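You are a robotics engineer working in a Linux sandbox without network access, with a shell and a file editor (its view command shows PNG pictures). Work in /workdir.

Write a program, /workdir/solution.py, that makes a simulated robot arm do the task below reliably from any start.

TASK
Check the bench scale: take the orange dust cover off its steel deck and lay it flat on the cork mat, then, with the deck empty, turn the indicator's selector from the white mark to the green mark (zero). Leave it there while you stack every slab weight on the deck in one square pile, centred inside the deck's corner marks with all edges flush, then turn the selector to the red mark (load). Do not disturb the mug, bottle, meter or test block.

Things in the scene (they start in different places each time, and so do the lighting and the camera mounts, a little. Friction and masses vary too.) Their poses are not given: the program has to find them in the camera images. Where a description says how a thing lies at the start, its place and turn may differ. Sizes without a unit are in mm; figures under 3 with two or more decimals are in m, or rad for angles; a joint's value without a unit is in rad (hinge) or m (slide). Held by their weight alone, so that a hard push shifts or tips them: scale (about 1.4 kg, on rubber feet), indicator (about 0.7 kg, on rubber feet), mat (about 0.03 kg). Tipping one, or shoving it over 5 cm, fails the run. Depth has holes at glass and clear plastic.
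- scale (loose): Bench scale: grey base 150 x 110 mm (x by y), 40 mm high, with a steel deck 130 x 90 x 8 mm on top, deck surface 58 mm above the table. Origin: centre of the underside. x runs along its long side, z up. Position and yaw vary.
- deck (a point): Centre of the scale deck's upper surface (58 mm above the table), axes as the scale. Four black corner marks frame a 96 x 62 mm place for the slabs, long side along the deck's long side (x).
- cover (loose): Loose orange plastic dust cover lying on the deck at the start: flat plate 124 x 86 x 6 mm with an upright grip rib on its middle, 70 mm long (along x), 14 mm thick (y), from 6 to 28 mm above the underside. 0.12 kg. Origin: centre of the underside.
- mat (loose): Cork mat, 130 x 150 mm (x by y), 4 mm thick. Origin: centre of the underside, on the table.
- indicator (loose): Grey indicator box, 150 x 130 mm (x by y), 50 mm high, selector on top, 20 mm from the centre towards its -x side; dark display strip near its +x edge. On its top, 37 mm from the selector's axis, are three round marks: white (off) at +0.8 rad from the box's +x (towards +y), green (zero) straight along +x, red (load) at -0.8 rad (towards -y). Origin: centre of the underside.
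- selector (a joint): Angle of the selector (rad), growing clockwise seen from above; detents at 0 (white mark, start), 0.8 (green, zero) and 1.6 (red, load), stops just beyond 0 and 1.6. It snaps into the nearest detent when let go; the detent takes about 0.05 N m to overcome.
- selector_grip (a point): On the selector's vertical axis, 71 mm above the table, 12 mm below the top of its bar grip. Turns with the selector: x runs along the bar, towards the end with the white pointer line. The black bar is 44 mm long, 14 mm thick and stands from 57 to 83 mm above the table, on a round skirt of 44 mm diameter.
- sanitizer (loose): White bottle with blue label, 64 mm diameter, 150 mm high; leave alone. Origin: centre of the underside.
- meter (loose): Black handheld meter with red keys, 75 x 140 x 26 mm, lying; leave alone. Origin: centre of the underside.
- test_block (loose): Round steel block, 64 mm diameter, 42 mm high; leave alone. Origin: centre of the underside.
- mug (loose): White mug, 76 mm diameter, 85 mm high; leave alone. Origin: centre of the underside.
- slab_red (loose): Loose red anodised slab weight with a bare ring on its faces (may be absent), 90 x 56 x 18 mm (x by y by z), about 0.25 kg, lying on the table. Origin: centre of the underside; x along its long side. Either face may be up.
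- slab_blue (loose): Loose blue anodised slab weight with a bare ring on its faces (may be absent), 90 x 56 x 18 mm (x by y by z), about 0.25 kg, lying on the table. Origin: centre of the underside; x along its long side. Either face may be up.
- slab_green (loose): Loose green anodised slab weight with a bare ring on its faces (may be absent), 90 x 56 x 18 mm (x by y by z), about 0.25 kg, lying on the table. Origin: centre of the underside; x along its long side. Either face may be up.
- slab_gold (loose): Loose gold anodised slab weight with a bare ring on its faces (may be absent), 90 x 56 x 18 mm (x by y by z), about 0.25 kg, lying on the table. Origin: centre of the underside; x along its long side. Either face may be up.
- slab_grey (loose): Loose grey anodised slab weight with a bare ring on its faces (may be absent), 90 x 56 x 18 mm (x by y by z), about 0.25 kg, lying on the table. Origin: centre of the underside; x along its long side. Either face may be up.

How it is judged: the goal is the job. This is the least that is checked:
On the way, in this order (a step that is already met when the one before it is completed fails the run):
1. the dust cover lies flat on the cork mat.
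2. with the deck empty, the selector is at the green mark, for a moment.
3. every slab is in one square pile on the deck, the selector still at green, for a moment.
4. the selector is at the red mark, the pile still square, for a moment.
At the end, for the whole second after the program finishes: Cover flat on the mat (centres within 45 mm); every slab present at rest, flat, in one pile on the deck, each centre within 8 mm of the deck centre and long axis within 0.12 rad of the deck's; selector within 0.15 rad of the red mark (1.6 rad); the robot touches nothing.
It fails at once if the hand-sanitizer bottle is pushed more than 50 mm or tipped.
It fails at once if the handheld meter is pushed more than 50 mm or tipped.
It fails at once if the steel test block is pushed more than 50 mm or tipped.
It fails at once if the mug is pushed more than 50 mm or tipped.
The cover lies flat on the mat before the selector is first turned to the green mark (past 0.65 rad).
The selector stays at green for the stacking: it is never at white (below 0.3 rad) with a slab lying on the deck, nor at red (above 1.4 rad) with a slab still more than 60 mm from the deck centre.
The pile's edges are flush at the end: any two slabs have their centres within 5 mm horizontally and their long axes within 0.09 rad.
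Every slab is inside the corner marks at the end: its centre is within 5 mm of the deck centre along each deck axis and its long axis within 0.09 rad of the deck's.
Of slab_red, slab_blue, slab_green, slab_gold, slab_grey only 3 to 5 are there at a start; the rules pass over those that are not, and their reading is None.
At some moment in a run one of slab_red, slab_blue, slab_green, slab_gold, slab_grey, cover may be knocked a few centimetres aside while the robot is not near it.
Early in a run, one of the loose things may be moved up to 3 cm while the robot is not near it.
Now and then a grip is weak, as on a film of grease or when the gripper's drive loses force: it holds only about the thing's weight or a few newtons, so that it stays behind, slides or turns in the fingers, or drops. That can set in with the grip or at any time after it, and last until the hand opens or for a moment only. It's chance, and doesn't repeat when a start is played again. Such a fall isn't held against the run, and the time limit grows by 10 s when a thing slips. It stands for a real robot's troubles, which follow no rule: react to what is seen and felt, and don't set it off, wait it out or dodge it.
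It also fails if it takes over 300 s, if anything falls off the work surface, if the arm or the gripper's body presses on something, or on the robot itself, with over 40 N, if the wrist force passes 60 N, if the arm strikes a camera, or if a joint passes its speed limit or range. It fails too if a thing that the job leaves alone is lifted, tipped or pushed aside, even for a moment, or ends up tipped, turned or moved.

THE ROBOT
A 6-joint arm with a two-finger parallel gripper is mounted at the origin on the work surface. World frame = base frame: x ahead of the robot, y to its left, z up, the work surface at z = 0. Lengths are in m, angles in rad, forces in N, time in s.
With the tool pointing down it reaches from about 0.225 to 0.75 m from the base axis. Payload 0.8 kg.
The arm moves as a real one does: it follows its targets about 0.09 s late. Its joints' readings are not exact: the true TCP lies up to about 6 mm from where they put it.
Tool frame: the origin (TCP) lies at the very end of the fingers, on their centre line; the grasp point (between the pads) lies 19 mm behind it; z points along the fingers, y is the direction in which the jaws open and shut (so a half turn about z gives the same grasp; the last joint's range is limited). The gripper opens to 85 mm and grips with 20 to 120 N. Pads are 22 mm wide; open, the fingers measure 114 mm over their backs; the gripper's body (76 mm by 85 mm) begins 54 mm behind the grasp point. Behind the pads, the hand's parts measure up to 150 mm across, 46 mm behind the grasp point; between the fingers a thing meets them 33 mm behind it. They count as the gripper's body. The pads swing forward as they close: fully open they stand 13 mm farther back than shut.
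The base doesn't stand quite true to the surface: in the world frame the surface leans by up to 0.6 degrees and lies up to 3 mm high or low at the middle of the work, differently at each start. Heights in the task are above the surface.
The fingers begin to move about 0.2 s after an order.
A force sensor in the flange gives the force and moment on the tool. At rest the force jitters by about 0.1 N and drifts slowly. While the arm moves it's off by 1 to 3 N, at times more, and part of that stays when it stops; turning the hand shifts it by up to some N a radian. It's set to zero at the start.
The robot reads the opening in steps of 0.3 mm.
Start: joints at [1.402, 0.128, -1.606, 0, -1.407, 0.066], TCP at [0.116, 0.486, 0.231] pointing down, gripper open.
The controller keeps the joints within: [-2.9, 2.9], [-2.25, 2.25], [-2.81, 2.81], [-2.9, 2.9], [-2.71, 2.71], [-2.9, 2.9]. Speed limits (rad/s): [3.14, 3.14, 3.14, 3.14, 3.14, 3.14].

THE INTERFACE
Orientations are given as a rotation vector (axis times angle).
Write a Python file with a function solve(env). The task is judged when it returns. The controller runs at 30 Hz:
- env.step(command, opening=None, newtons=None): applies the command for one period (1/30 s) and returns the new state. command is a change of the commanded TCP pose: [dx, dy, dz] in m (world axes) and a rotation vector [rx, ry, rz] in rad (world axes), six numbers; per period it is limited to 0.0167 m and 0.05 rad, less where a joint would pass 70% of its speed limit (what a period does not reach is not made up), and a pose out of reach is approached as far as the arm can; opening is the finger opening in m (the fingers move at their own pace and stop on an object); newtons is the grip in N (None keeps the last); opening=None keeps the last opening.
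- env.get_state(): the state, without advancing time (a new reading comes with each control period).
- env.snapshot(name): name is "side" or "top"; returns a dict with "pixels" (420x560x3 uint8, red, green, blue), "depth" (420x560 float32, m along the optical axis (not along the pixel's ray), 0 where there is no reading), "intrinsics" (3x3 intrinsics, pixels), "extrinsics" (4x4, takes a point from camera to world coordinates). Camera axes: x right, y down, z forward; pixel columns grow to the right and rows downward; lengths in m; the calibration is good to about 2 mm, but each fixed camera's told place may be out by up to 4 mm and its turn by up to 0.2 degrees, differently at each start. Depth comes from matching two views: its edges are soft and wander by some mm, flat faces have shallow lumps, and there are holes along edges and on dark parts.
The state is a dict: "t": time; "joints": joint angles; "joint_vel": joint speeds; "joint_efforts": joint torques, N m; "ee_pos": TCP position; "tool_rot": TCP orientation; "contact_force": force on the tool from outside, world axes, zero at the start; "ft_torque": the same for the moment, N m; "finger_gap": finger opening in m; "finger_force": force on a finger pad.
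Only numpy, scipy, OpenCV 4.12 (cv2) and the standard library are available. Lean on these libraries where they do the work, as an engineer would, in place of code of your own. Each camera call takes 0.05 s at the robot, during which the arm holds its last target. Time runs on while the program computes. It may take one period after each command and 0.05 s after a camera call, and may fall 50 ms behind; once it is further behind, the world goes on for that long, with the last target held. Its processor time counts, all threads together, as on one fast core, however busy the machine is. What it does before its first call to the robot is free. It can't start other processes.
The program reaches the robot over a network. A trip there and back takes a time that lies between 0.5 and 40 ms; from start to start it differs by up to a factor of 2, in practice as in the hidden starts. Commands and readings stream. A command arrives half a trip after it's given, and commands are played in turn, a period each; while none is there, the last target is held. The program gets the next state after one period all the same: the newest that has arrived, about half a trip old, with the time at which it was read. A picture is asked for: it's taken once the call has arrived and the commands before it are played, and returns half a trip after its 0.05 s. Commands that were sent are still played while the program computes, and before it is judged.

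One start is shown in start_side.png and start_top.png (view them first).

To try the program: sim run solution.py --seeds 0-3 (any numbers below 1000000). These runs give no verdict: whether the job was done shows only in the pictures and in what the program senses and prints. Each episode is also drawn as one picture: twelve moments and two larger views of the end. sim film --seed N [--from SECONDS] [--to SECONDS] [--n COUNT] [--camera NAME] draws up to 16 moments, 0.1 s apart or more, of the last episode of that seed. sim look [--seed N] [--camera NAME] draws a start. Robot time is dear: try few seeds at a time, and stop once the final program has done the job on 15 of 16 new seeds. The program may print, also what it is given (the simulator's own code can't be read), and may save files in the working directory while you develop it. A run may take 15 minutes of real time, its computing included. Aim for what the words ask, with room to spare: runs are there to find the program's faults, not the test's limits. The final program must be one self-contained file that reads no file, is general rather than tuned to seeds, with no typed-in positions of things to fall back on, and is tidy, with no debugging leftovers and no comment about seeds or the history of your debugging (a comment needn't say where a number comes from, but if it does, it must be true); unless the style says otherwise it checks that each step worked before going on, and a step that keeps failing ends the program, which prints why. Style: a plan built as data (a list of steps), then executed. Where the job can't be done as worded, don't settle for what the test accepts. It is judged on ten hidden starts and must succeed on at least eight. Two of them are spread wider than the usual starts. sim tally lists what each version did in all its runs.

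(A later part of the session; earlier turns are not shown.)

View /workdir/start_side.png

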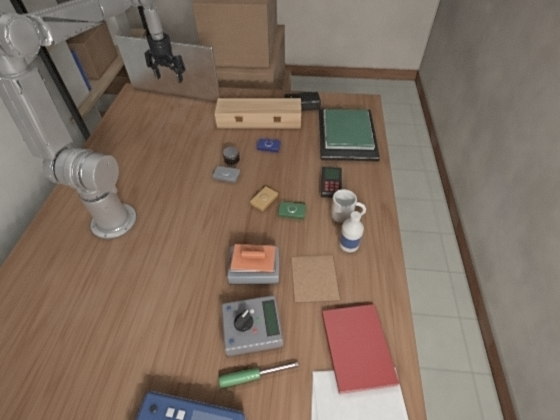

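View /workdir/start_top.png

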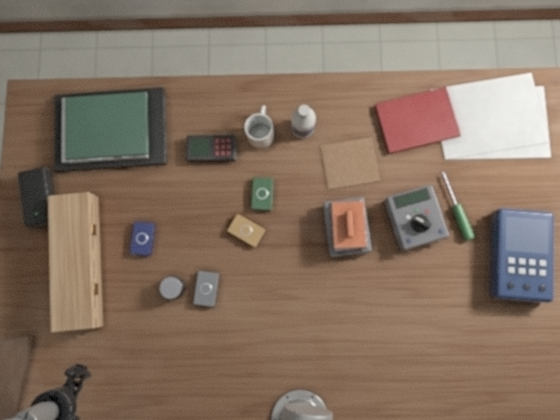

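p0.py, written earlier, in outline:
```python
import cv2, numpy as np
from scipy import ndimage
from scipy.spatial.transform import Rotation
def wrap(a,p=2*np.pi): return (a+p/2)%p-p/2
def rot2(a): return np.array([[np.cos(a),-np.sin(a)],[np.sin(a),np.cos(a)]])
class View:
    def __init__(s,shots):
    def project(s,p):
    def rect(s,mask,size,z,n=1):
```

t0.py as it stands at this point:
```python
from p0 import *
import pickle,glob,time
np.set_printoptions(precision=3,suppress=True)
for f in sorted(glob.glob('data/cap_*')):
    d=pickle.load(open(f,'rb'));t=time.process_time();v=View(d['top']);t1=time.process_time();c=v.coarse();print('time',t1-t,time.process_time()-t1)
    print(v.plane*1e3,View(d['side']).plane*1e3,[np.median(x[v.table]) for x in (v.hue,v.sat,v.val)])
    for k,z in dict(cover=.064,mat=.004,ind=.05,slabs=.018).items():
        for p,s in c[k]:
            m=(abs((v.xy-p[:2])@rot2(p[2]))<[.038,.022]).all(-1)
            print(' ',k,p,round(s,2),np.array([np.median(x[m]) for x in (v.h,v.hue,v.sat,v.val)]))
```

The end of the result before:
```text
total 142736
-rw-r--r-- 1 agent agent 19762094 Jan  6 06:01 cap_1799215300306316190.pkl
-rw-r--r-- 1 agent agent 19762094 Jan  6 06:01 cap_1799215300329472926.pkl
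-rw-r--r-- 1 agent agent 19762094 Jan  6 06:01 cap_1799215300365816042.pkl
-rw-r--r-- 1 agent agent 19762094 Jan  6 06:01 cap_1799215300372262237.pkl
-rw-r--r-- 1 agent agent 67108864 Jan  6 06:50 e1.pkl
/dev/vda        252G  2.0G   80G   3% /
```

```bash
cd /workdir; sim film --seed 0 --from 56.5 --to 61 --n 12 --camera side
```

```text
picture: /workdir/pics/part_0_0.png
```

View /workdir/pics/part_0_0.png

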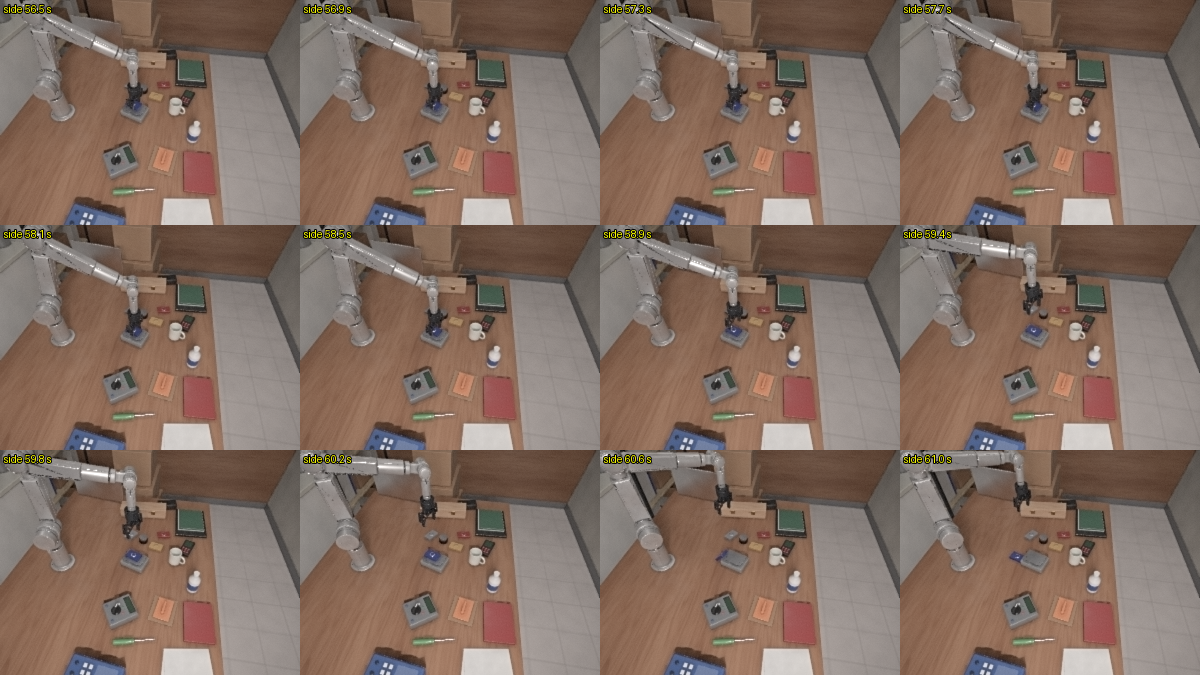

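```bash
cd /workdir; cat > v4.py <<'E'
import pickle
from p0 import *
u=pickle._Unpickler(open('data/e1.pkl','rb'))
try:u.load()
except Exception as e: pass
D=[x for x in u.memo.values() if isinstance(x,dict)]
L=[x for x in D if 'cmd' in x];V=[x for x in D if 'top' in x];print(len(L),len(V))
pickle.dump((L,V),open('data/e1b.pkl','wb'))
np.set_printoptions(precision=3,suppress=True,linewidth=170)
for s in L[::4]:
    if 72<s['t']<81: print(round(s['t'],2),s['ee_pos'],s['contact_force'],s['ft_torque'],round(s['finger_gap']*1e3,1),round(s['finger_force']))
rows=[]
for n in('top','side'):
    r=[]
    for d in V:
        v=View(d[n]);X,Y=np.mgrid[.58:.3:-.0005,.18:-.06:-.0005]
        r.append(cv2.remap(v.rgb,v.project(np.stack([X,Y,X*0+.058],-1)).astype('f4'),None,cv2.INTER_CUBIC)[...,::-1]*1.3)
    rows.append(np.hstack(r))
cv2.imwrite('pics/o.png',np.vstack(rows).clip(0,255).astype('u1'))
E
python3 v4.py
```

View /workdir/pics/o.png

```text
2495 3
72.05 [0.384 0.318 0.002] [ 2.67  -1.181  0.333] [-0.044 -0.096 -0.013] 84.9 0
72.18 [0.384 0.318 0.002] [ 3.068 -1.07  -0.363] [-0.041 -0.113 -0.012] 84.9 0
72.32 [0.384 0.318 0.002] [ 3.01  -0.796 -0.299] [-0.034 -0.098 -0.014] 84.9 0
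72.45 [0.384 0.318 0.002] [ 3.435 -0.772 -0.142] [-0.022 -0.115 -0.023] 83.7 0
72.58 [0.384 0.318 0.002] [ 3.357 -0.924 -0.216] [-0.038 -0.113 -0.019] 65.8 0
72.72 [0.385 0.319 0.003] [ 2.432 -0.656 -0.868] [-0.006 -0.063 -0.011] 54.5 66
72.85 [0.384 0.319 0.003] [ 2.894 -0.68  -1.872] [-0.023 -0.107 -0.018] 54.5 66
72.98 [0.384 0.319 0.003] [ 2.941 -0.465 -1.936] [-0.002 -0.095 -0.02 ] 54.5 66
73.12 [0.384 0.319 0.003] [ 2.842 -0.554 -0.885] [-0.007 -0.073 -0.012] 54.5 66
73.25 [0.384 0.319 0.003] [ 2.611 -0.838  0.504] [-0.026 -0.004 -0.014] 54.5 66
73.38 [0.383 0.317 0.006] [ 2.819 -1.851 -4.883] [-0.016 -0.114 -0.013] 54.5 66
73.52 [0.382 0.316 0.036] [ 3.596 -1.274 -4.272] [-0.025 -0.103 -0.012] 54.5 66
73.65 [0.384 0.318 0.082] [ 3.046 -0.21   0.853] [-0.028 -0.105 -0.022] 55.6 15
73.78 [0.385 0.319 0.115] [2.808 0.063 0.254] [-0.006 -0.109 -0.01 ] 54.2 71
73.92 [0.385 0.319 0.121] [ 2.977 -0.528 -2.492] [-0.011 -0.121 -0.014] 54.2 71
74.05 [0.384 0.318 0.12 ] [ 2.993 -0.943 -1.99 ] [-0.024 -0.098 -0.011] 54.2 71
74.18 [0.384 0.317 0.12 ] [ 2.56  -0.314 -1.951] [ 0.025 -0.092 -0.018] 54.2 71
74.32 [0.386 0.31  0.12 ] [ 2.62  -0.719 -2.838] [ 0.008 -0.089 -0.014] 54.2 71
74.45 [0.39  0.297 0.12 ] [ 2.724 -0.499 -2.368] [ 0.01  -0.13  -0.021] 54.2 71
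74.58 [0.396 0.278 0.12 ] [ 4.979 -0.686 -0.685] [-0.015 -0.167 -0.027] 54.2 71
74.72 [0.404 0.254 0.12 ] [ 6.529 -1.624 -2.985] [-0.061 -0.209 -0.045] 54.2 71
74.85 [0.412 0.227 0.12 ] [ 7.077 -4.145 -2.704] [-0.12  -0.264 -0.052] 54.2 71
74.98 [0.421 0.198 0.12 ] [ 6.81  -5.885 -1.722] [-0.185 -0.289 -0.065] 54.2 71
75.12 [0.43  0.168 0.12 ] [ 8.419 -6.428 -1.833] [-0.269 -0.302 -0.095] 54.2 71
75.25 [0.439 0.14  0.12 ] [ 8.611 -8.954 -1.585] [-0.336 -0.339 -0.117] 54.2 71
75.38 [0.447 0.114 0.12 ] [ 10.023 -11.033  -1.591] [-0.427 -0.311 -0.127] 54.2 71
75.52 [0.453 0.092 0.12 ] [  8.993 -12.667  -2.069] [-0.47  -0.309 -0.142] 54.2 71
75.65 [0.459 0.076 0.12 ] [  9.463 -15.4    -1.44 ] [-0.527 -0.324 -0.147] 54.2 71
75.78 [0.462 0.066 0.12 ] [  8.274 -14.287  -1.768] [-0.528 -0.301 -0.145] 54.2 71
75.92 [0.464 0.062 0.12 ] [  7.74  -14.624  -1.792] [-0.515 -0.279 -0.154] 54.2 71
76.05 [0.464 0.062 0.121] [  7.667 -14.479  -1.849] [-0.502 -0.266 -0.151] 54.2 71
76.18 [0.464 0.062 0.12 ] [  7.608 -14.778  -2.091] [-0.513 -0.265 -0.157] 54.2 71
76.32 [0.465 0.063 0.115] [  8.202 -14.212  -0.835] [-0.511 -0.311 -0.154] 54.2 71
76.45 [0.464 0.062 0.1  ] [  8.531 -14.467  -1.93 ] [-0.506 -0.293 -0.156] 54.2 71
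76.58 [0.463 0.062 0.09 ] [  7.929 -15.058  -2.803] [-0.519 -0.287 -0.154] 54.2 71
76.72 [0.464 0.062 0.089] [  8.014 -14.71   -1.542] [-0.509 -0.282 -0.153] 54.2 71
76.85 [0.464 0.062 0.089] [  7.757 -14.885  -1.73 ] [-0.513 -0.278 -0.146] 54.2 71
76.98 [0.464 0.062 0.09 ] [  7.692 -14.804  -1.645] [-0.509 -0.27  -0.15 ] 54.2 71
77.12 [0.464 0.062 0.09 ] [  7.778 -15.112  -1.896] [-0.524 -0.276 -0.152] 54.2 71
77.25 [0.465 0.063 0.089] [  7.837 -14.582  -1.414] [-0.501 -0.29  -0.163] 54.2 71
77.38 [0.465 0.062 0.088] [  8.306 -14.78   -1.773] [-0.515 -0.296 -0.159] 54.2 71
77.52 [0.464 0.062 0.086] [  8.285 -14.837  -1.787] [-0.519 -0.29  -0.161] 54.2 71
77.65 [0.464 0.062 0.085] [  7.891 -14.642  -2.17 ] [-0.515 -0.285 -0.156] 54.2 71
77.78 [0.464 0.062 0.083] [  8.353 -14.863  -1.885] [-0.511 -0.291 -0.158] 54.2 71
77.92 [0.464 0.062 0.082] [  8.4   -15.228  -1.844] [-0.518 -0.307 -0.161] 54.2 71
78.05 [0.464 0.062 0.081] [  7.623 -15.452  -1.427] [-0.534 -0.28  -0.15 ] 54.2 71
78.18 [0.464 0.062 0.08 ] [  8.3   -14.604  -1.775] [-0.503 -0.296 -0.158] 54.2 71
78.32 [0.464 0.062 0.079] [  8.301 -15.12   -2.036] [-0.518 -0.294 -0.164] 54.2 71
78.45 [0.464 0.062 0.077] [  8.081 -14.737  -1.412] [-0.507 -0.287 -0.149] 54.2 71
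78.58 [0.464 0.062 0.076] [  8.26  -15.335  -1.339] [-0.527 -0.302 -0.159] 54.2 71
78.72 [0.464 0.062 0.075] [  7.854 -14.756  -1.607] [-0.51 -0.28 -0.15] 54.2 71
78.85 [0.464 0.062 0.074] [  7.927 -14.717  -1.714] [-0.512 -0.29  -0.157] 54.2 71
78.98 [0.464 0.062 0.073] [  7.796 -14.577  -1.448] [-0.5   -0.278 -0.147] 54.2 71
79.12 [0.464 0.062 0.071] [  8.004 -14.542  -1.707] [-0.506 -0.289 -0.153] 54.2 71
79.25 [0.464 0.062 0.07 ] [  8.166 -15.101  -1.189] [-0.51  -0.289 -0.154] 54.2 71
79.38 [0.464 0.062 0.069] [  8.644 -15.323  -1.472] [-0.524 -0.305 -0.162] 54.2 71
79.52 [0.464 0.062 0.068] [  8.753 -15.185  -1.159] [-0.518 -0.318 -0.159] 54.2 71
79.65 [0.464 0.062 0.067] [  8.196 -14.963  -1.481] [-0.509 -0.289 -0.153] 54.2 71
79.78 [0.464 0.062 0.065] [  8.254 -15.466  -1.122] [-0.524 -0.294 -0.159] 54.2 71
79.92 [0.464 0.062 0.064] [  7.442 -15.183   1.723] [-0.47  -0.04  -0.132] 54.2 71
80.05 [0.464 0.062 0.064] [  7.177 -15.783   4.475] [-0.432  0.202 -0.106] 54.2 72
80.18 [0.464 0.062 0.064] [  6.991 -15.354   5.368] [-0.392  0.254 -0.11 ] 54.2 72
80.32 [0.464 0.062 0.064] [  6.742 -15.497   5.985] [-0.357  0.27  -0.12 ] 54.2 72
80.45 [0.464 0.062 0.063] [  8.811 -15.214   0.369] [-0.525 -0.297 -0.156] 69.7 0
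80.58 [0.464 0.062 0.063] [  8.658 -15.096   0.514] [-0.505 -0.299 -0.155] 80.1 0
80.72 [0.464 0.062 0.063] [  8.383 -15.051   0.533] [-0.506 -0.286 -0.153] 80.1 0
80.85 [0.464 0.062 0.063] [  8.377 -14.997   0.525] [-0.514 -0.291 -0.155] 80.1 0
80.98 [0.462 0.062 0.069] [  8.575 -15.387  -1.3  ] [-0.527 -0.258 -0.147] 80.1 0
```

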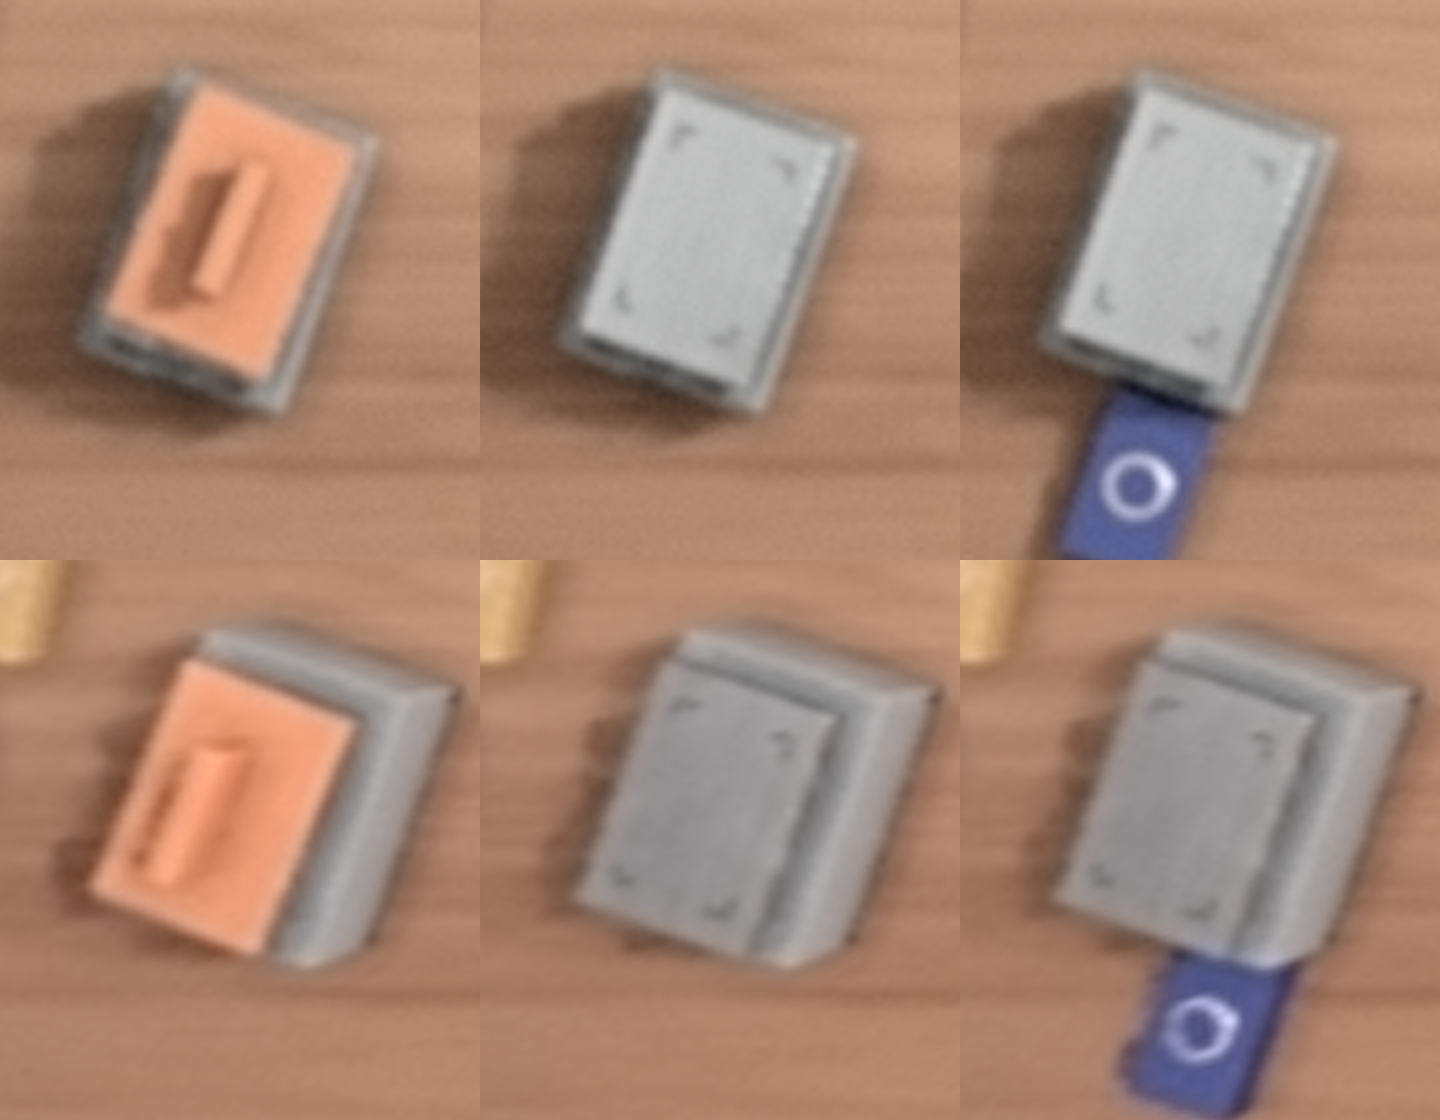

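```bash
cd /workdir; rm data/e1.pkl; mkdir -p src; cat > src/a.py <<'E'
"""Bench-scale check: cover to the mat, selector to zero, slabs on the deck, selector to load.

The job is a list of steps (build_plan), each with an action and a test. The executor looks at
the bench, acts on the first step whose test fails and looks again, so whatever slips or is
knocked aside is put right before the job goes on.

Units are m, rad, N and s. A pose is (x, y, yaw). Things are located in the bench frame: the top
camera's idea of the world, levelled to the table. HandEye maps that frame to the robot's.
"""
from dataclasses import dataclass
from functools import partial
from itertools import product
from typing import Callable

import cv2
import numpy as np
from scipy import ndimage
from scipy.optimize import least_squares
from scipy.spatial.transform import Rotation
from scipy.special import ndtr

# The things.
SLAB, SLAB_H = np.array([0.090, 0.056]), 0.018
SCALE, SCALE_H = np.array([0.150, 0.110]), 0.040
DECK, DECK_H = np.array([0.130, 0.090]), 0.058
CORNER_MARKS = np.array([0.096, 0.062])
COVER, COVER_H, RIB, RIB_TOP = np.array([0.124, 0.086]), 0.006, np.array([0.070, 0.014]), 0.028
MAT, MAT_H = np.array([0.150, 0.130]), 0.004
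INDICATOR, INDICATOR_H = np.array([0.150, 0.130]), 0.050
DISPLAY, DISPLAY_AT = np.array([0.032, 0.096]), np.array([0.052, 0.0])
BAR, BAR_TOP, SELECTOR_AT = np.array([0.044, 0.014]), 0.083, np.array([-0.020, 0.0])
MARKS = {"white": 0.0, "green": 0.8, "red": 1.6}
SLAB_HUES = {"red": (-25, 13), "gold": (29, 60), "green": (85, 175), "blue": (200, 265)}
SLAB_COLOURS = (*SLAB_HUES, "grey")

# The robot.
RATE = 30
REACH = (0.25, 0.745)
WRIST_RANGE = 2.6
TRAVEL_H = 0.19
FULL_OPEN = 0.085
TOUCH_SPEED, CAREFUL_SPEED = 0.008, 0.015

# How well the job is to be done: (distance, angle) from the deck's centre and axis.
SQUARE = (0.0016, 0.03)
STILL_SQUARE = (0.0028, 0.05)
COVER_TOLERANCE = 0.018


class Failure(Exception):
    """An action or a look did not work out; the message says why."""


# ---------------------------------------------------------------- geometry

def wrap(angle, period=2 * np.pi):
    return (angle + period / 2) % period - period / 2


def heading(angle):
    return np.stack([np.cos(angle), np.sin(angle)], -1)


def turn(angle):
    return np.array([heading(angle), heading(angle + np.pi / 2)]).T


def to_local(pose, xy):
    return (xy - pose[:2]) @ turn(pose[2])


def from_local(pose, xy):
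    return np.asarray(xy) @ turn(pose[2]).T + pose[:2]


def compose(pose, offset):
    return np.r_[from_local(pose, offset[:2]), pose[2] + offset[2]]


def relative(pose, other):
    """Offset of `other` from `pose`, for things that look the same after a half turn."""
    return np.r_[to_local(pose, other[:2]), wrap(other[2] - pose[2], np.pi)]


def within(offset, tolerance):
    return np.hypot(*offset[:2]) < tolerance[0] and abs(offset[2]) < tolerance[1]


def outside(pose, size, xy):
    """How far points lie outside a rectangle; negative inside it."""
    return (np.abs(to_local(pose, xy)) - size / 2).max(-1)


def at_height(xy, z):
    return np.concatenate([xy, np.full(xy.shape[:-1] + (1,), z)], -1)


def corners(size):
    return np.array([[1, 1], [-1, 1], [-1, -1], [1, -1]]) * size / 2


def grid(half_width, cell):
    n = int(half_width / cell)
    return np.moveaxis(np.mgrid[-n:n + 1, -n:n + 1], 0, -1) * cell


def morph(image, operation, width):
    kernel = np.ones((width, width), np.uint8)
    return cv2.morphologyEx(image.astype(np.float32), operation, kernel).astype(image.dtype)


# ---------------------------------------------------------------- pictures

class View:
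    """A few frames of one camera, averaged, with each pixel's place and height on the bench."""

    def __init__(self, env, name, frames, first=None):
        shots = [env.snapshot(name) for _ in range(frames)]
        self.intrinsics = shots[0]["intrinsics"]
        axes, eye = shots[0]["extrinsics"][:3, :3], shots[0]["extrinsics"][:3, 3]
        self.rgb = np.mean([shot["pixels"] for shot in shots], 0, dtype=np.float32)
        hsv = cv2.cvtColor(cv2.GaussianBlur(self.rgb, (0, 0), 0.6) / 255, cv2.COLOR_RGB2HSV)
        self.hue, self.saturation = hsv[..., 0], hsv[..., 1]
        self.brightness = self.rgb.mean(-1)

        depths = np.array([shot["depth"] for shot in shots])
        weight = cv2.GaussianBlur((depths > 0).mean(0, dtype=np.float32), (0, 0), 0.8)
        depth = cv2.GaussianBlur(depths.mean(0), (0, 0), 0.8) / np.maximum(weight, 1e-6)
        self.valid = weight > 0.3
        rows, columns = np.indices(depth.shape)
        pixels = np.stack([columns, rows, np.ones(depth.shape)], -1)
        rays = pixels @ (axes @ np.linalg.inv(self.intrinsics)).T
        points = eye + rays * depth[..., None]
        middle, plane = self._fit_table(points[::4, ::4][self.valid[::4, ::4]])
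        self.height = (points[..., 2] - points[..., :2] @ plane[:2] - plane[2]) * self.valid

        # Depth gives the table's lean well but its level poorly, so only the lean is taken.
        self.pivot = first.pivot if first else np.r_[middle, 0]
        self.lean = first.lean if first else Rotation.from_rotvec([plane[1], -plane[0], 0])
        level = self.lean.inv().as_matrix()
        self.axes, self.eye = level @ axes, self.pivot + level @ (eye - self.pivot)
        rays = rays @ level.T
        self.slant = rays[..., :2] / rays[..., 2:]
        self.xy = self.eye[:2] + self.slant * (self.height - self.eye[2])[..., None]
        self.in_reach = np.linalg.norm(self.xy, axis=-1) < REACH[1] + 0.1
        self.table = self.valid & self.in_reach & (np.abs(self.height) < 0.004)
        self.raised = self.height > SLAB_H / 2

    @staticmethod
    def _fit_table(points):
        points = points[(np.hypot(*points.T[:2]) < REACH[1] + 0.1) & (np.abs(points[:, 2]) < 0.03)]
        design, z = at_height(points[:, :2], 1), points[:, 2]
        plane = np.array([0, 0, np.median(z)])
        for tolerance in (0.012, 0.006, 0.004, 0.004):
            near = np.abs(z - design @ plane) < tolerance
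            plane = np.linalg.lstsq(design[near], z[near], rcond=None)[0]
        return points[:, :2].mean(0), plane

    def project(self, points):
        pixels = (points - self.eye) @ self.axes @ self.intrinsics.T
        return pixels[..., :2] / pixels[..., 2:]

    def sample(self, image, points):
        where = np.moveaxis(self.project(points), -1, 0)[::-1]
        return ndimage.map_coordinates(image, where, np.float32, order=1)

    def points(self, mask):
        return np.c_[self.xy[mask], self.height[mask]]

    def coloured(self, colour):
        if colour == "grey":
            return self.saturation < 0.12
        if colour == "orange":
            redness = np.log((self.rgb[..., 0] + 1) / (self.rgb[..., 1] + 1))
            return (redness > np.median(redness[self.table]) + 0.07) & (np.abs(self.hue - 21) < 10)
        low, high = SLAB_HUES[colour]
        return (self.saturation >= 0.12) & ((self.hue - low) % 360 < high - low)

    def outline(self, mask, z):
        """Pose and size of the smallest rectangle round a patch that lies at height z."""
        xy = self.eye[:2] + self.slant[mask] * (z - self.eye[2])
        centre, size, degrees = cv2.minAreaRect((xy * 1000).astype(np.float32))
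        yaw = np.radians(degrees + 90 * (size[1] > size[0]))
        return np.r_[np.array(centre) / 1000, wrap(yaw, np.pi)], np.sort(size)[::-1] / 1000


def patches(mask, least_pixels, least_width=5):
    """The connected parts of a mask, largest first, with holes filled and slivers removed."""
    solid = np.zeros(mask.shape, np.uint8)
    contours = cv2.findContours(mask.astype(np.uint8), cv2.RETR_LIST, cv2.CHAIN_APPROX_SIMPLE)[0]
    for contour in contours:
        if cv2.contourArea(contour) < 250:
            cv2.fillPoly(solid, [contour], 1)
    _, labels, stats, _ = cv2.connectedComponentsWithStats(
        morph(solid | mask, cv2.MORPH_OPEN, least_width))
    areas = stats[:, cv2.CC_STAT_AREA]
    return [labels == i for i in np.argsort(-areas) if i and areas[i] >= least_pixels]


def search(view, cue, z, template, centre, span, yaws, cell):
    """Pose and score of the best match of a flat template, at height z, to a cue image."""
    stencil = grid(0.116, cell)
    margin = len(stencil) // 2
    places = grid(span + 0.116, cell) + centre[:2]
    image = view.sample(cue.astype(np.float32), at_height(places, z))
    matches = []
    for yaw in yaws:
        kernel = template(stencil @ turn(yaw)).astype(np.float32)
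        _, score, _, (j, i) = cv2.minMaxLoc(cv2.matchTemplate(image, kernel, cv2.TM_CCORR))
        matches.append((np.r_[places[i + margin, j + margin], yaw], score))
    return max(matches, key=lambda match: match[1])


def find_rectangle(view, name, cue, size, z, near=None, least_score=0.3):
    """Pose of a rectangle that the cue fills and its surroundings do not."""
    def template(xy):
        distance = outside(np.zeros(3), size, xy)
        inner = np.clip(0.5 - distance / 0.004, 0, 1)
        band = np.clip(3.5 - distance / 0.004, 0, 1) - inner
        return inner / inner.sum() - band / band.sum()

    centre, span = (view.pivot, REACH[1]) if near is None else (near, 0.05)
    pose, score = search(view, cue * view.in_reach, z, template, centre, span,
                         np.radians(np.arange(-90, 90, 5)), 0.004)
    if score < least_score:
        raise Failure(f"cannot find the {name}")
    return pose


# ---------------------------------------------------------------- sub-pixel model fitting
# A model is a list of convex polygons in the bench frame, painted in order.

def polygon(pose, xy, z):
    return at_height(from_local(pose, xy), z)


def disc(pose, centre, radius, z):
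    return polygon(pose, centre + radius * heading(np.arange(12) * np.pi / 6), z)


def ground(pose, size, z):
    """What surrounds a box, in four parts so that each side has its own shade."""
    inner, outer = corners(size - size.min() * 0.9), corners(size + 0.08)
    return [polygon(pose, [inner[i - 1], outer[i - 1], outer[i], inner[i]], z) for i in range(4)]


def box(view, pose, size, bottom, top):
    """The faces of an upright box that the camera sees."""
    low, high = polygon(pose, corners(size), bottom), polygon(pose, corners(size), top)
    sides = [np.array([low[i - 1], low[i], high[i], high[i - 1]]) for i in range(4)
             if heading(pose[2] + i * np.pi / 2) @ (view.eye - low[i])[:2] > 0]
    return sides + [high]


def slab_model(view, pose, top):
    rim = heading(np.arange(9) * np.pi / 4)
    ring = [polygon(pose, [a * 0.013, a * 0.017, b * 0.017, b * 0.013], top)
            for a, b in zip(rim, rim[1:])]
    return ground(pose, SLAB, top) + box(view, pose, SLAB, top - SLAB_H, top) + ring


def cover_model(view, pose, top):
    return (ground(pose, COVER, top) + [polygon(pose, corners(COVER), top - COVER_H / 2)]
            + box(view, pose, RIB, top, top - COVER_H + RIB_TOP))


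def indicator_model(view, pose):
    marks = [disc(pose, SELECTOR_AT + 0.037 * heading(MARKS["green"] - angle), 0.006, INDICATOR_H)
             for angle in MARKS.values()]
    return (ground(pose, INDICATOR, INDICATOR_H) + box(view, pose, INDICATOR, 0, INDICATOR_H)
            + [polygon(pose, DISPLAY_AT + corners(DISPLAY), INDICATOR_H)] + marks
            + [disc(pose, SELECTOR_AT, BAR[0] / 2, INDICATOR_H + 0.005)])


class Window:
    """The pixels of a view that show an upright box, to compare with painted models."""

    BLUR = 0.8

    def __init__(self, view, pose, size, bottom, top):
        hull = view.project(np.vstack([polygon(pose, corners(size), z) for z in (bottom, top)]))
        mask = np.zeros(view.height.shape, np.uint8)
        cv2.fillConvexPoly(mask, cv2.convexHull(hull.round().astype(np.int32)), 1)
        rows, columns = np.nonzero(mask)
        self.view, self.pixels = view, np.array([columns, rows], float)
        self.colours = view.rgb[rows, columns] - view.rgb[rows, columns].mean(0)

    def _coverage(self, shape):
        """Share of each blurred pixel that a polygon covers."""
        vertices = self.view.project(shape)
        normals = (np.roll(vertices, -1, 0) - vertices) @ turn(np.pi / 2)
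        normals /= np.linalg.norm(normals, axis=1, keepdims=True) + 1e-9
        normals *= np.sign((vertices.mean(0) - vertices[0]) @ normals[0])
        inside = ndtr((normals @ self.pixels - (normals * vertices).sum(1)[:, None]) / self.BLUR)
        if len(shape) == 4:
            return np.maximum(inside[:2] + inside[2:] - 1, 0).prod(0)
        return inside.min(0)

    def mismatch(self, model):
        """Pixel errors left when each polygon is given the colour that suits it best."""
        free, shares = np.ones(len(self.colours)), []
        for shape in reversed(model):
            shares.append(np.minimum(free, self._coverage(shape)))
            free = free - shares[-1]
        shares = np.array(shares + [free])
        paint = np.linalg.solve(shares @ shares.T + 0.02 * np.eye(len(shares)),
                                shares @ self.colours)
        return (shares.T @ paint - self.colours).ravel()


def best_offset(mismatch):
    """The small pose offset that makes the pixel errors least."""
    unit = np.array([0.001, 0.001, 0.025])
    result = least_squares(lambda x: mismatch(x * unit), np.zeros(3), loss="soft_l1", f_scale=8,
                           ftol=1e-4, max_nfev=15)
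    return result.x * unit


def refine(view, model, pose, size, bottom, top):
    window = Window(view, pose, size + 0.018, bottom, top)
    return compose(pose, best_offset(lambda x: window.mismatch(model(view, compose(pose, x)))))


# ---------------------------------------------------------------- finding the things

def find_cover(view):
    """Pose of the cover and the height of its plate."""
    found = patches(view.coloured("orange") & view.in_reach, 500)
    if not found:
        raise Failure("cannot find the cover")
    top = np.percentile(view.height[found[0] & view.valid], 40)
    for resting in (DECK_H + COVER_H, MAT_H + COVER_H):
        if abs(top - resting) < 0.007:
            top = resting
    pose = view.outline(found[0], top)[0]
    pose = find_rectangle(view, "cover", found[0], COVER, top, pose)
    return refine(view, partial(cover_model, top=top), pose, COVER, top, top), top


def find_mat(view, near):
    """The mat is a little brighter and yellower than the wood around it."""
    red, green, blue = np.log(cv2.split(cv2.GaussianBlur(view.rgb, (0, 0), 1) + 1))
    wood = (view.valid & (np.abs(view.height) < 0.012) & (view.saturation > 0.2)
            & (np.abs(view.hue - 28) < 16))
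    cover = morph(morph(view.coloured("orange"), cv2.MORPH_OPEN, 5), cv2.MORPH_DILATE, 5)
    wood &= ~cover

    def contrast(image, unit):
        around = cv2.blur(image * wood, (141, 141)) / (cv2.blur(wood * 1.0, (141, 141)) + 1e-6)
        return np.clip((image - around) / unit, 0, 1)

    cue = wood * (contrast(green, 0.15) + contrast(2 * green - red - blue, 0.04)) / 2
    if near is not None:
        cue[cover] = 0.4
    return find_rectangle(view, "mat", cue, MAT, MAT_H, near, least_score=0.12)


def find_indicator(view, near):
    cue = (np.abs(view.height - INDICATOR_H - 0.01) < 0.03) | ~view.valid
    cue &= view.coloured("grey") | view.coloured("green") | (view.brightness < 50)
    pose = find_rectangle(view, "indicator", cue, INDICATOR, INDICATOR_H, near, least_score=0.5)
    strip = DISPLAY_AT + grid(0.4, 0.1) * DISPLAY
    pose = min((pose + [0, 0, quarter * np.pi / 2] for quarter in range(4)),
               key=lambda p: view.sample(view.brightness, polygon(p, strip, INDICATOR_H)).mean())
    return refine(view, indicator_model, pose, INDICATOR, 0, INDICATOR_H)


def read_selector(view, indicator):
    """The selector's angle, from the white line on its black bar."""
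    def pointer_contrast(angle):
        bar = compose(indicator, np.r_[SELECTOR_AT, MARKS["green"] - angle])
        line = np.outer(np.linspace(0.006, 0.018, 7), [1, 0])
        pointer, *black = [view.sample(view.brightness, polygon(bar, xy, BAR_TOP)).mean()
                           for xy in (line, -line, line + [0, 0.005], line - [0, 0.005])]
        return pointer - np.mean(black)

    return max(np.arange(-0.3, 1.9, 0.04), key=pointer_contrast)


def find_deck(view, near):
    """Pose of the empty deck, from its four corner marks."""
    def template(xy):
        corner = np.abs(xy) - CORNER_MARKS / 2 - 0.001
        along = corner - np.clip(corner, -0.011, 0)
        distance = np.hypot(along, corner[..., ::-1]).min(-1)
        line, around = (np.exp(-0.5 * (distance / width) ** 2) for width in (0.002, 0.004))
        return line / line.sum() - around / around.sum()

    dark = np.minimum(morph(np.log(view.brightness + 1), cv2.MORPH_BLACKHAT, 5), 0.3)
    pose, _ = search(view, dark, DECK_H, template, near, 0.012,
                     near[2] + np.arange(-0.12, 0.13, 0.03), 0.001)
    pose, score = search(view, dark, DECK_H, template, pose, 0.002,
                         pose[2] + np.arange(-0.024, 0.025, 0.006), 0.0004)
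    if score < 0.01:
        raise Failure("cannot see the deck's corner marks")
    return pose


@dataclass
class Slab:
    colour: str
    pose: np.ndarray    # of its outline from above, x along the longer side
    size: np.ndarray    # of that outline
    middle: float       # height of its centre
    top: float
    roll: float = 0.0   # slope of its 56 mm edges
    flat: bool = True


def find_flat_slab(view, colour, top, region):
    """The slab of this colour, if all of its face shows, level, at this height."""
    mask = view.coloured(colour) & region & (np.abs(view.height - top) < 0.011)
    for patch in patches(mask, 350):
        pose, size = view.outline(patch, top)
        face = view.points(morph(patch, cv2.MORPH_ERODE, 5) & view.valid)
        plane = np.linalg.lstsq(at_height(face[:, :2] - pose[:2], 1), face[:, 2], rcond=None)[0]
        filled = view.sample(patch * 1.0, polygon(pose, grid(0.45, 0.05) * size, top)).mean()
        if (np.all(np.abs(size - SLAB + 0.003) < 0.011) and filled > 0.9
                and abs(plane[2] - top) < 0.007 and np.all(np.abs(plane[:2]) < 0.17)):
            return Slab(colour, pose, SLAB, top - SLAB_H / 2, top)
    return None


def find_fallen_slab(view, colour, region):
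    """A slab in any attitude: a box fitted to its points that floats over nothing else seen."""
    found = patches(view.coloured(colour) & region, 80, least_width=3)
    if not found:
        return None
    points = view.points(morph(found[0], cv2.MORPH_ERODE, 3) & view.valid)
    half = np.r_[SLAB, SLAB_H] / 2
    skin = np.array(list(product(np.linspace(-1, 1, 7), np.linspace(-1, 1, 5), (-1, 1))))
    skin *= half - 0.002
    ceiling = np.where(view.valid, view.height, points[:, 2].max())
    weight = np.sqrt(len(points) / len(skin))

    def unpack(x):
        return x[:3] * 0.05, Rotation.from_euler("ZYX", x[3:]).as_matrix()

    def errors(x):
        centre, axes = unpack(x)
        off_surface = (np.abs((points - centre) @ axes) - half).max(1)
        samples = skin @ axes.T + centre
        seen = ndimage.map_coordinates(ceiling, view.project(samples).T[::-1], order=1)
        return np.r_[off_surface, weight * np.maximum(samples[:, 2] - seen, 0)] / 0.003

    centre = (points.mean(0) - [0, 0, SLAB_H * 0.7]) / 0.05
    yaw = view.outline(found[0], points[:, 2].mean())[0][2]
    attitudes = ([(yaw, 0, roll) for roll in (0, -0.8, 0.8, 1.57)]
                 + [(yaw, pitch, 0) for pitch in (-0.5, 0.5)]
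                 + [(yaw + 1.57, pitch, 0) for pitch in (-1.1, 1.1)])
    fits = [least_squares(errors, np.r_[centre, attitude], loss="soft_l1", max_nfev=25)
            for attitude in attitudes]
    centre, axes = unpack(min(fits, key=lambda fit: fit.cost).x)
    spans = axes[:2] * half
    longest = spans[:, np.linalg.norm(spans, axis=0).argmax()]
    roll = np.arcsin(abs(axes[2, 1]))
    yaw = np.arctan2(-axes[0, 1], axes[1, 1]) if roll < 0.6 else np.arctan2(*longest[::-1])
    size = 2 * np.abs(turn(yaw).T @ spans).sum(1)
    return Slab(colour, np.r_[centre[:2], yaw], size, centre[2],
                centre[2] + np.abs(axes[2]) @ half, roll, flat=False)
E
cat > t1.py <<'E'
exec(open('src/a.py').read())
import pickle,glob,time
np.set_printoptions(precision=4,suppress=True)
class E:
    def __init__(s,d): s.d={k:list(d[k]) for k in('top','side')}
    def snapshot(s,n): return s.d[n].pop()
_s=search
def search(*a):
    r=_s(*a);print('   score %.3f'%r[1],end='');return r
def T(n,f,*a):
    t=time.process_time();r=f(*a);print(n,r,'%.2fs'%(time.process_time()-t));return r
tiles=[]
def tile(v,model,c):
    u=v.project(c).round();k=5;r=36
    im=cv2.resize(cv2.getRectSubPix(v.rgb,(2*r+1,2*r+1),tuple(u)),None,fx=k,fy=k,interpolation=cv2.INTER_CUBIC)[...,::-1].clip(0,255).astype('u1').copy()
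    for p in model: cv2.polylines(im,[(((v.project(p)-u+r+.5)*k-.5)*16).astype('i4')],True,(0,255,255),1,cv2.LINE_AA,4)
    tiles.append(im)
for f in sorted(glob.glob('data/cap_*')):
    e=E(pickle.load(open(f,'rb')));v=T('view',View,e,'top',4)
    c,z=T('cover',find_cover,v);m=T('mat',find_mat,v,None);i=T('ind',find_indicator,v,None);T('sel',read_selector,v,i)
    tile(v,cover_model(v,c,z)[4:],np.r_[c[:2],z]);tile(v,[polygon(m,corners(MAT),.004)],np.r_[m[:2],0]);tile(v,indicator_model(v,i)[4:],np.r_[i[:2],.05])
    for col in SLAB_COLOURS:
        s=find_flat_slab(v,col,SLAB_H,v.in_reach)
        if s:
            p=T(col+str(s.pose),refine,v,partial(slab_model,top=SLAB_H),s.pose,SLAB,0,SLAB_H)
            if col in('grey','red'):tile(v,slab_model(v,p,SLAB_H)[4:],np.r_[p[:2],.018])
cv2.imwrite('pics/o.png',np.vstack([np.hstack(tiles[i:i+5]) for i in range(0,len(tiles)-4,5)]))
for d in pickle.load(open('data/e1b.pkl','rb'))[1][1:]:
    e=E(d)
    for n in('top','side'):
        v=View(e,n,4);s=T('scale',find_rectangle,v,'scale',v.height>.05,DECK,DECK_H,np.array([.46,.06,0]));T('deck',find_deck,v,s)
        if n=='top': T('cover',find_cover,v);T('mat',find_mat,v,np.array([.67,-.23,0]));T('blue',find_flat_slab,v,'blue',SLAB_H,v.in_reach);T('blue',find_fallen_slab,v,'blue',v.raised&(v.xy[...,1]>-.2))
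E
OMP_NUM_THREADS=1 python3 t1.py
```

View /workdir/pics/o.png

```text
view <__main__.View object at 0x7ff5214feba0> 0.07s
   score 0.905cover (array([ 0.453 , -0.0108,  0.2852]), 0.064) 0.08s
   score 0.500mat [ 0.5555 -0.1896  1.4835] 0.06s
   score 0.890ind [ 0.567  -0.4229  0.1502] 0.19s
sel -0.02000000000000013 0.01s
red[0.5723 0.4108 0.0215] [ 0.5732  0.4115 -0.0044] 0.06s
gold[ 0.4825  0.29   -1.5484] [ 0.4828  0.2882 -1.4253] 0.05s
blue[0.3529 0.3754 1.0649] [0.3546 0.3767 1.094 ] 0.06s
grey[ 0.5786  0.1074 -1.4369] [ 0.5788  0.1052 -1.449 ] 0.03s
view <__main__.View object at 0x7ff520b67610> 0.04s
   score 0.773cover (array([ 0.464 ,  0.0662, -0.3865]), 0.064) 0.07s
   score 0.704mat [ 0.6765 -0.2303  1.3963] 0.05s
   score 0.887ind [ 0.4575 -0.2816  0.6123] 0.19s
sel -0.02000000000000013 0.01s
red[0.6142 0.361  0.1687] [0.6163 0.3587 0.1974] 0.05s
blue[0.6693 0.0078 1.1962] [0.67   0.0054 1.2134] 0.05s
grey[0.3829 0.3167 1.0351] [0.3836 0.3167 1.0407] 0.03s
view <__main__.View object at 0x7ff520b67b10> 0.03s
   score 0.821cover (array([0.5261, 0.1414, 0.3109]), 0.064) 0.06s
   score 0.712mat [ 0.6573 -0.2141 -1.5708] 0.05s
   score 0.896ind [ 0.3788 -0.3422 -0.5319] 0.20s
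sel -0.06000000000000011 0.01s
red[0.5742 0.0293 0.0755] [0.5745 0.0309 0.1637] 0.05s
gold[0.359  0.2845 1.5508] [0.357  0.2842 1.4762] 0.05s
green[ 0.6946  0.1175 -1.2188] [ 0.6964  0.1172 -1.1993] 0.05s
blue[0.5306 0.2916 1.4499] [0.531  0.2908 1.4678] 0.06s
grey[ 0.5198  0.4305 -0.1863] [ 0.5196  0.4308 -0.203 ] 0.03s
view <__main__.View object at 0x7ff520250fc0> 0.02s
   score 0.800cover (array([ 0.5189, -0.0199, -0.2493]), 0.064) 0.06s
   score 0.634mat [ 0.5403 -0.2333  1.4835] 0.05s
   score 0.894ind [ 0.5391 -0.4342 -0.0421] 0.16s
sel 0.01999999999999985 0.01s
red[ 0.7161 -0.0426  0.8988] [ 0.7163 -0.0435  0.9215] 0.05s
gold[ 0.6872  0.0952 -1.1894] [ 0.6878  0.0918 -1.143 ] 0.06s
green[ 0.6015  0.213  -0.6952] [ 0.602   0.2128 -0.6883] 0.04s
grey[ 0.499   0.3927 -1.3963] [ 0.499   0.3935 -1.3914] 0.04s
   score 0.893scale [ 0.464   0.068  -0.3491] 0.02s
   score 0.020   score 0.020deck [ 0.4616  0.0676 -0.3371] 0.30s
   score 0.780cover (array([ 0.6763, -0.226 ,  1.4032]), 0.01) 0.06s
   score 0.251mat [ 0.674  -0.234   1.3963] 0.03s
blue Slab(colour='blue', pose=array([0.6693, 0.0078, 1.1739]), size=array([0.09 , 0.056]), middle=0.009, top=0.018, roll=0.0, flat=True) 0.01s
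blue Slab(colour='blue', pose=array([0.6768, 0.007 , 1.1472]), size=array([0.0902, 0.0585]), middle=np.float64(0.005052630936857715), top=np.float64(0.01953011477645047), roll=np.float64(0.18213218639300624), flat=False) 0.09s
   score 0.849scale [ 0.456   0.064  -0.4363] 0.02s
   score 0.021   score 0.021deck [ 0.4554  0.069  -0.3583] 0.29s
   score 0.885scale [ 0.464   0.068  -0.3491] 0.02s
   score 0.020   score 0.020deck [ 0.462   0.0674 -0.3371] 0.30s
   score 0.775cover (array([ 0.6763, -0.2259,  1.403 ]), 0.01) 0.06s
   score 0.256mat [ 0.674  -0.234   1.3963] 0.03s
blue None 0.01s
blue Slab(colour='blue', pose=array([ 0.3425,  0.0892, -0.3986]), size=array([0.0906, 0.057 ]), middle=np.float64(0.007842308094194374), top=np.float64(0.019942991401919772), roll=np.float64(0.04994304034111419), flat=False) 0.11s
   score 0.868scale [ 0.456   0.064  -0.4363] 0.02s
   score 0.021   score 0.021deck [ 0.4554  0.0694 -0.3583] 0.29s
```

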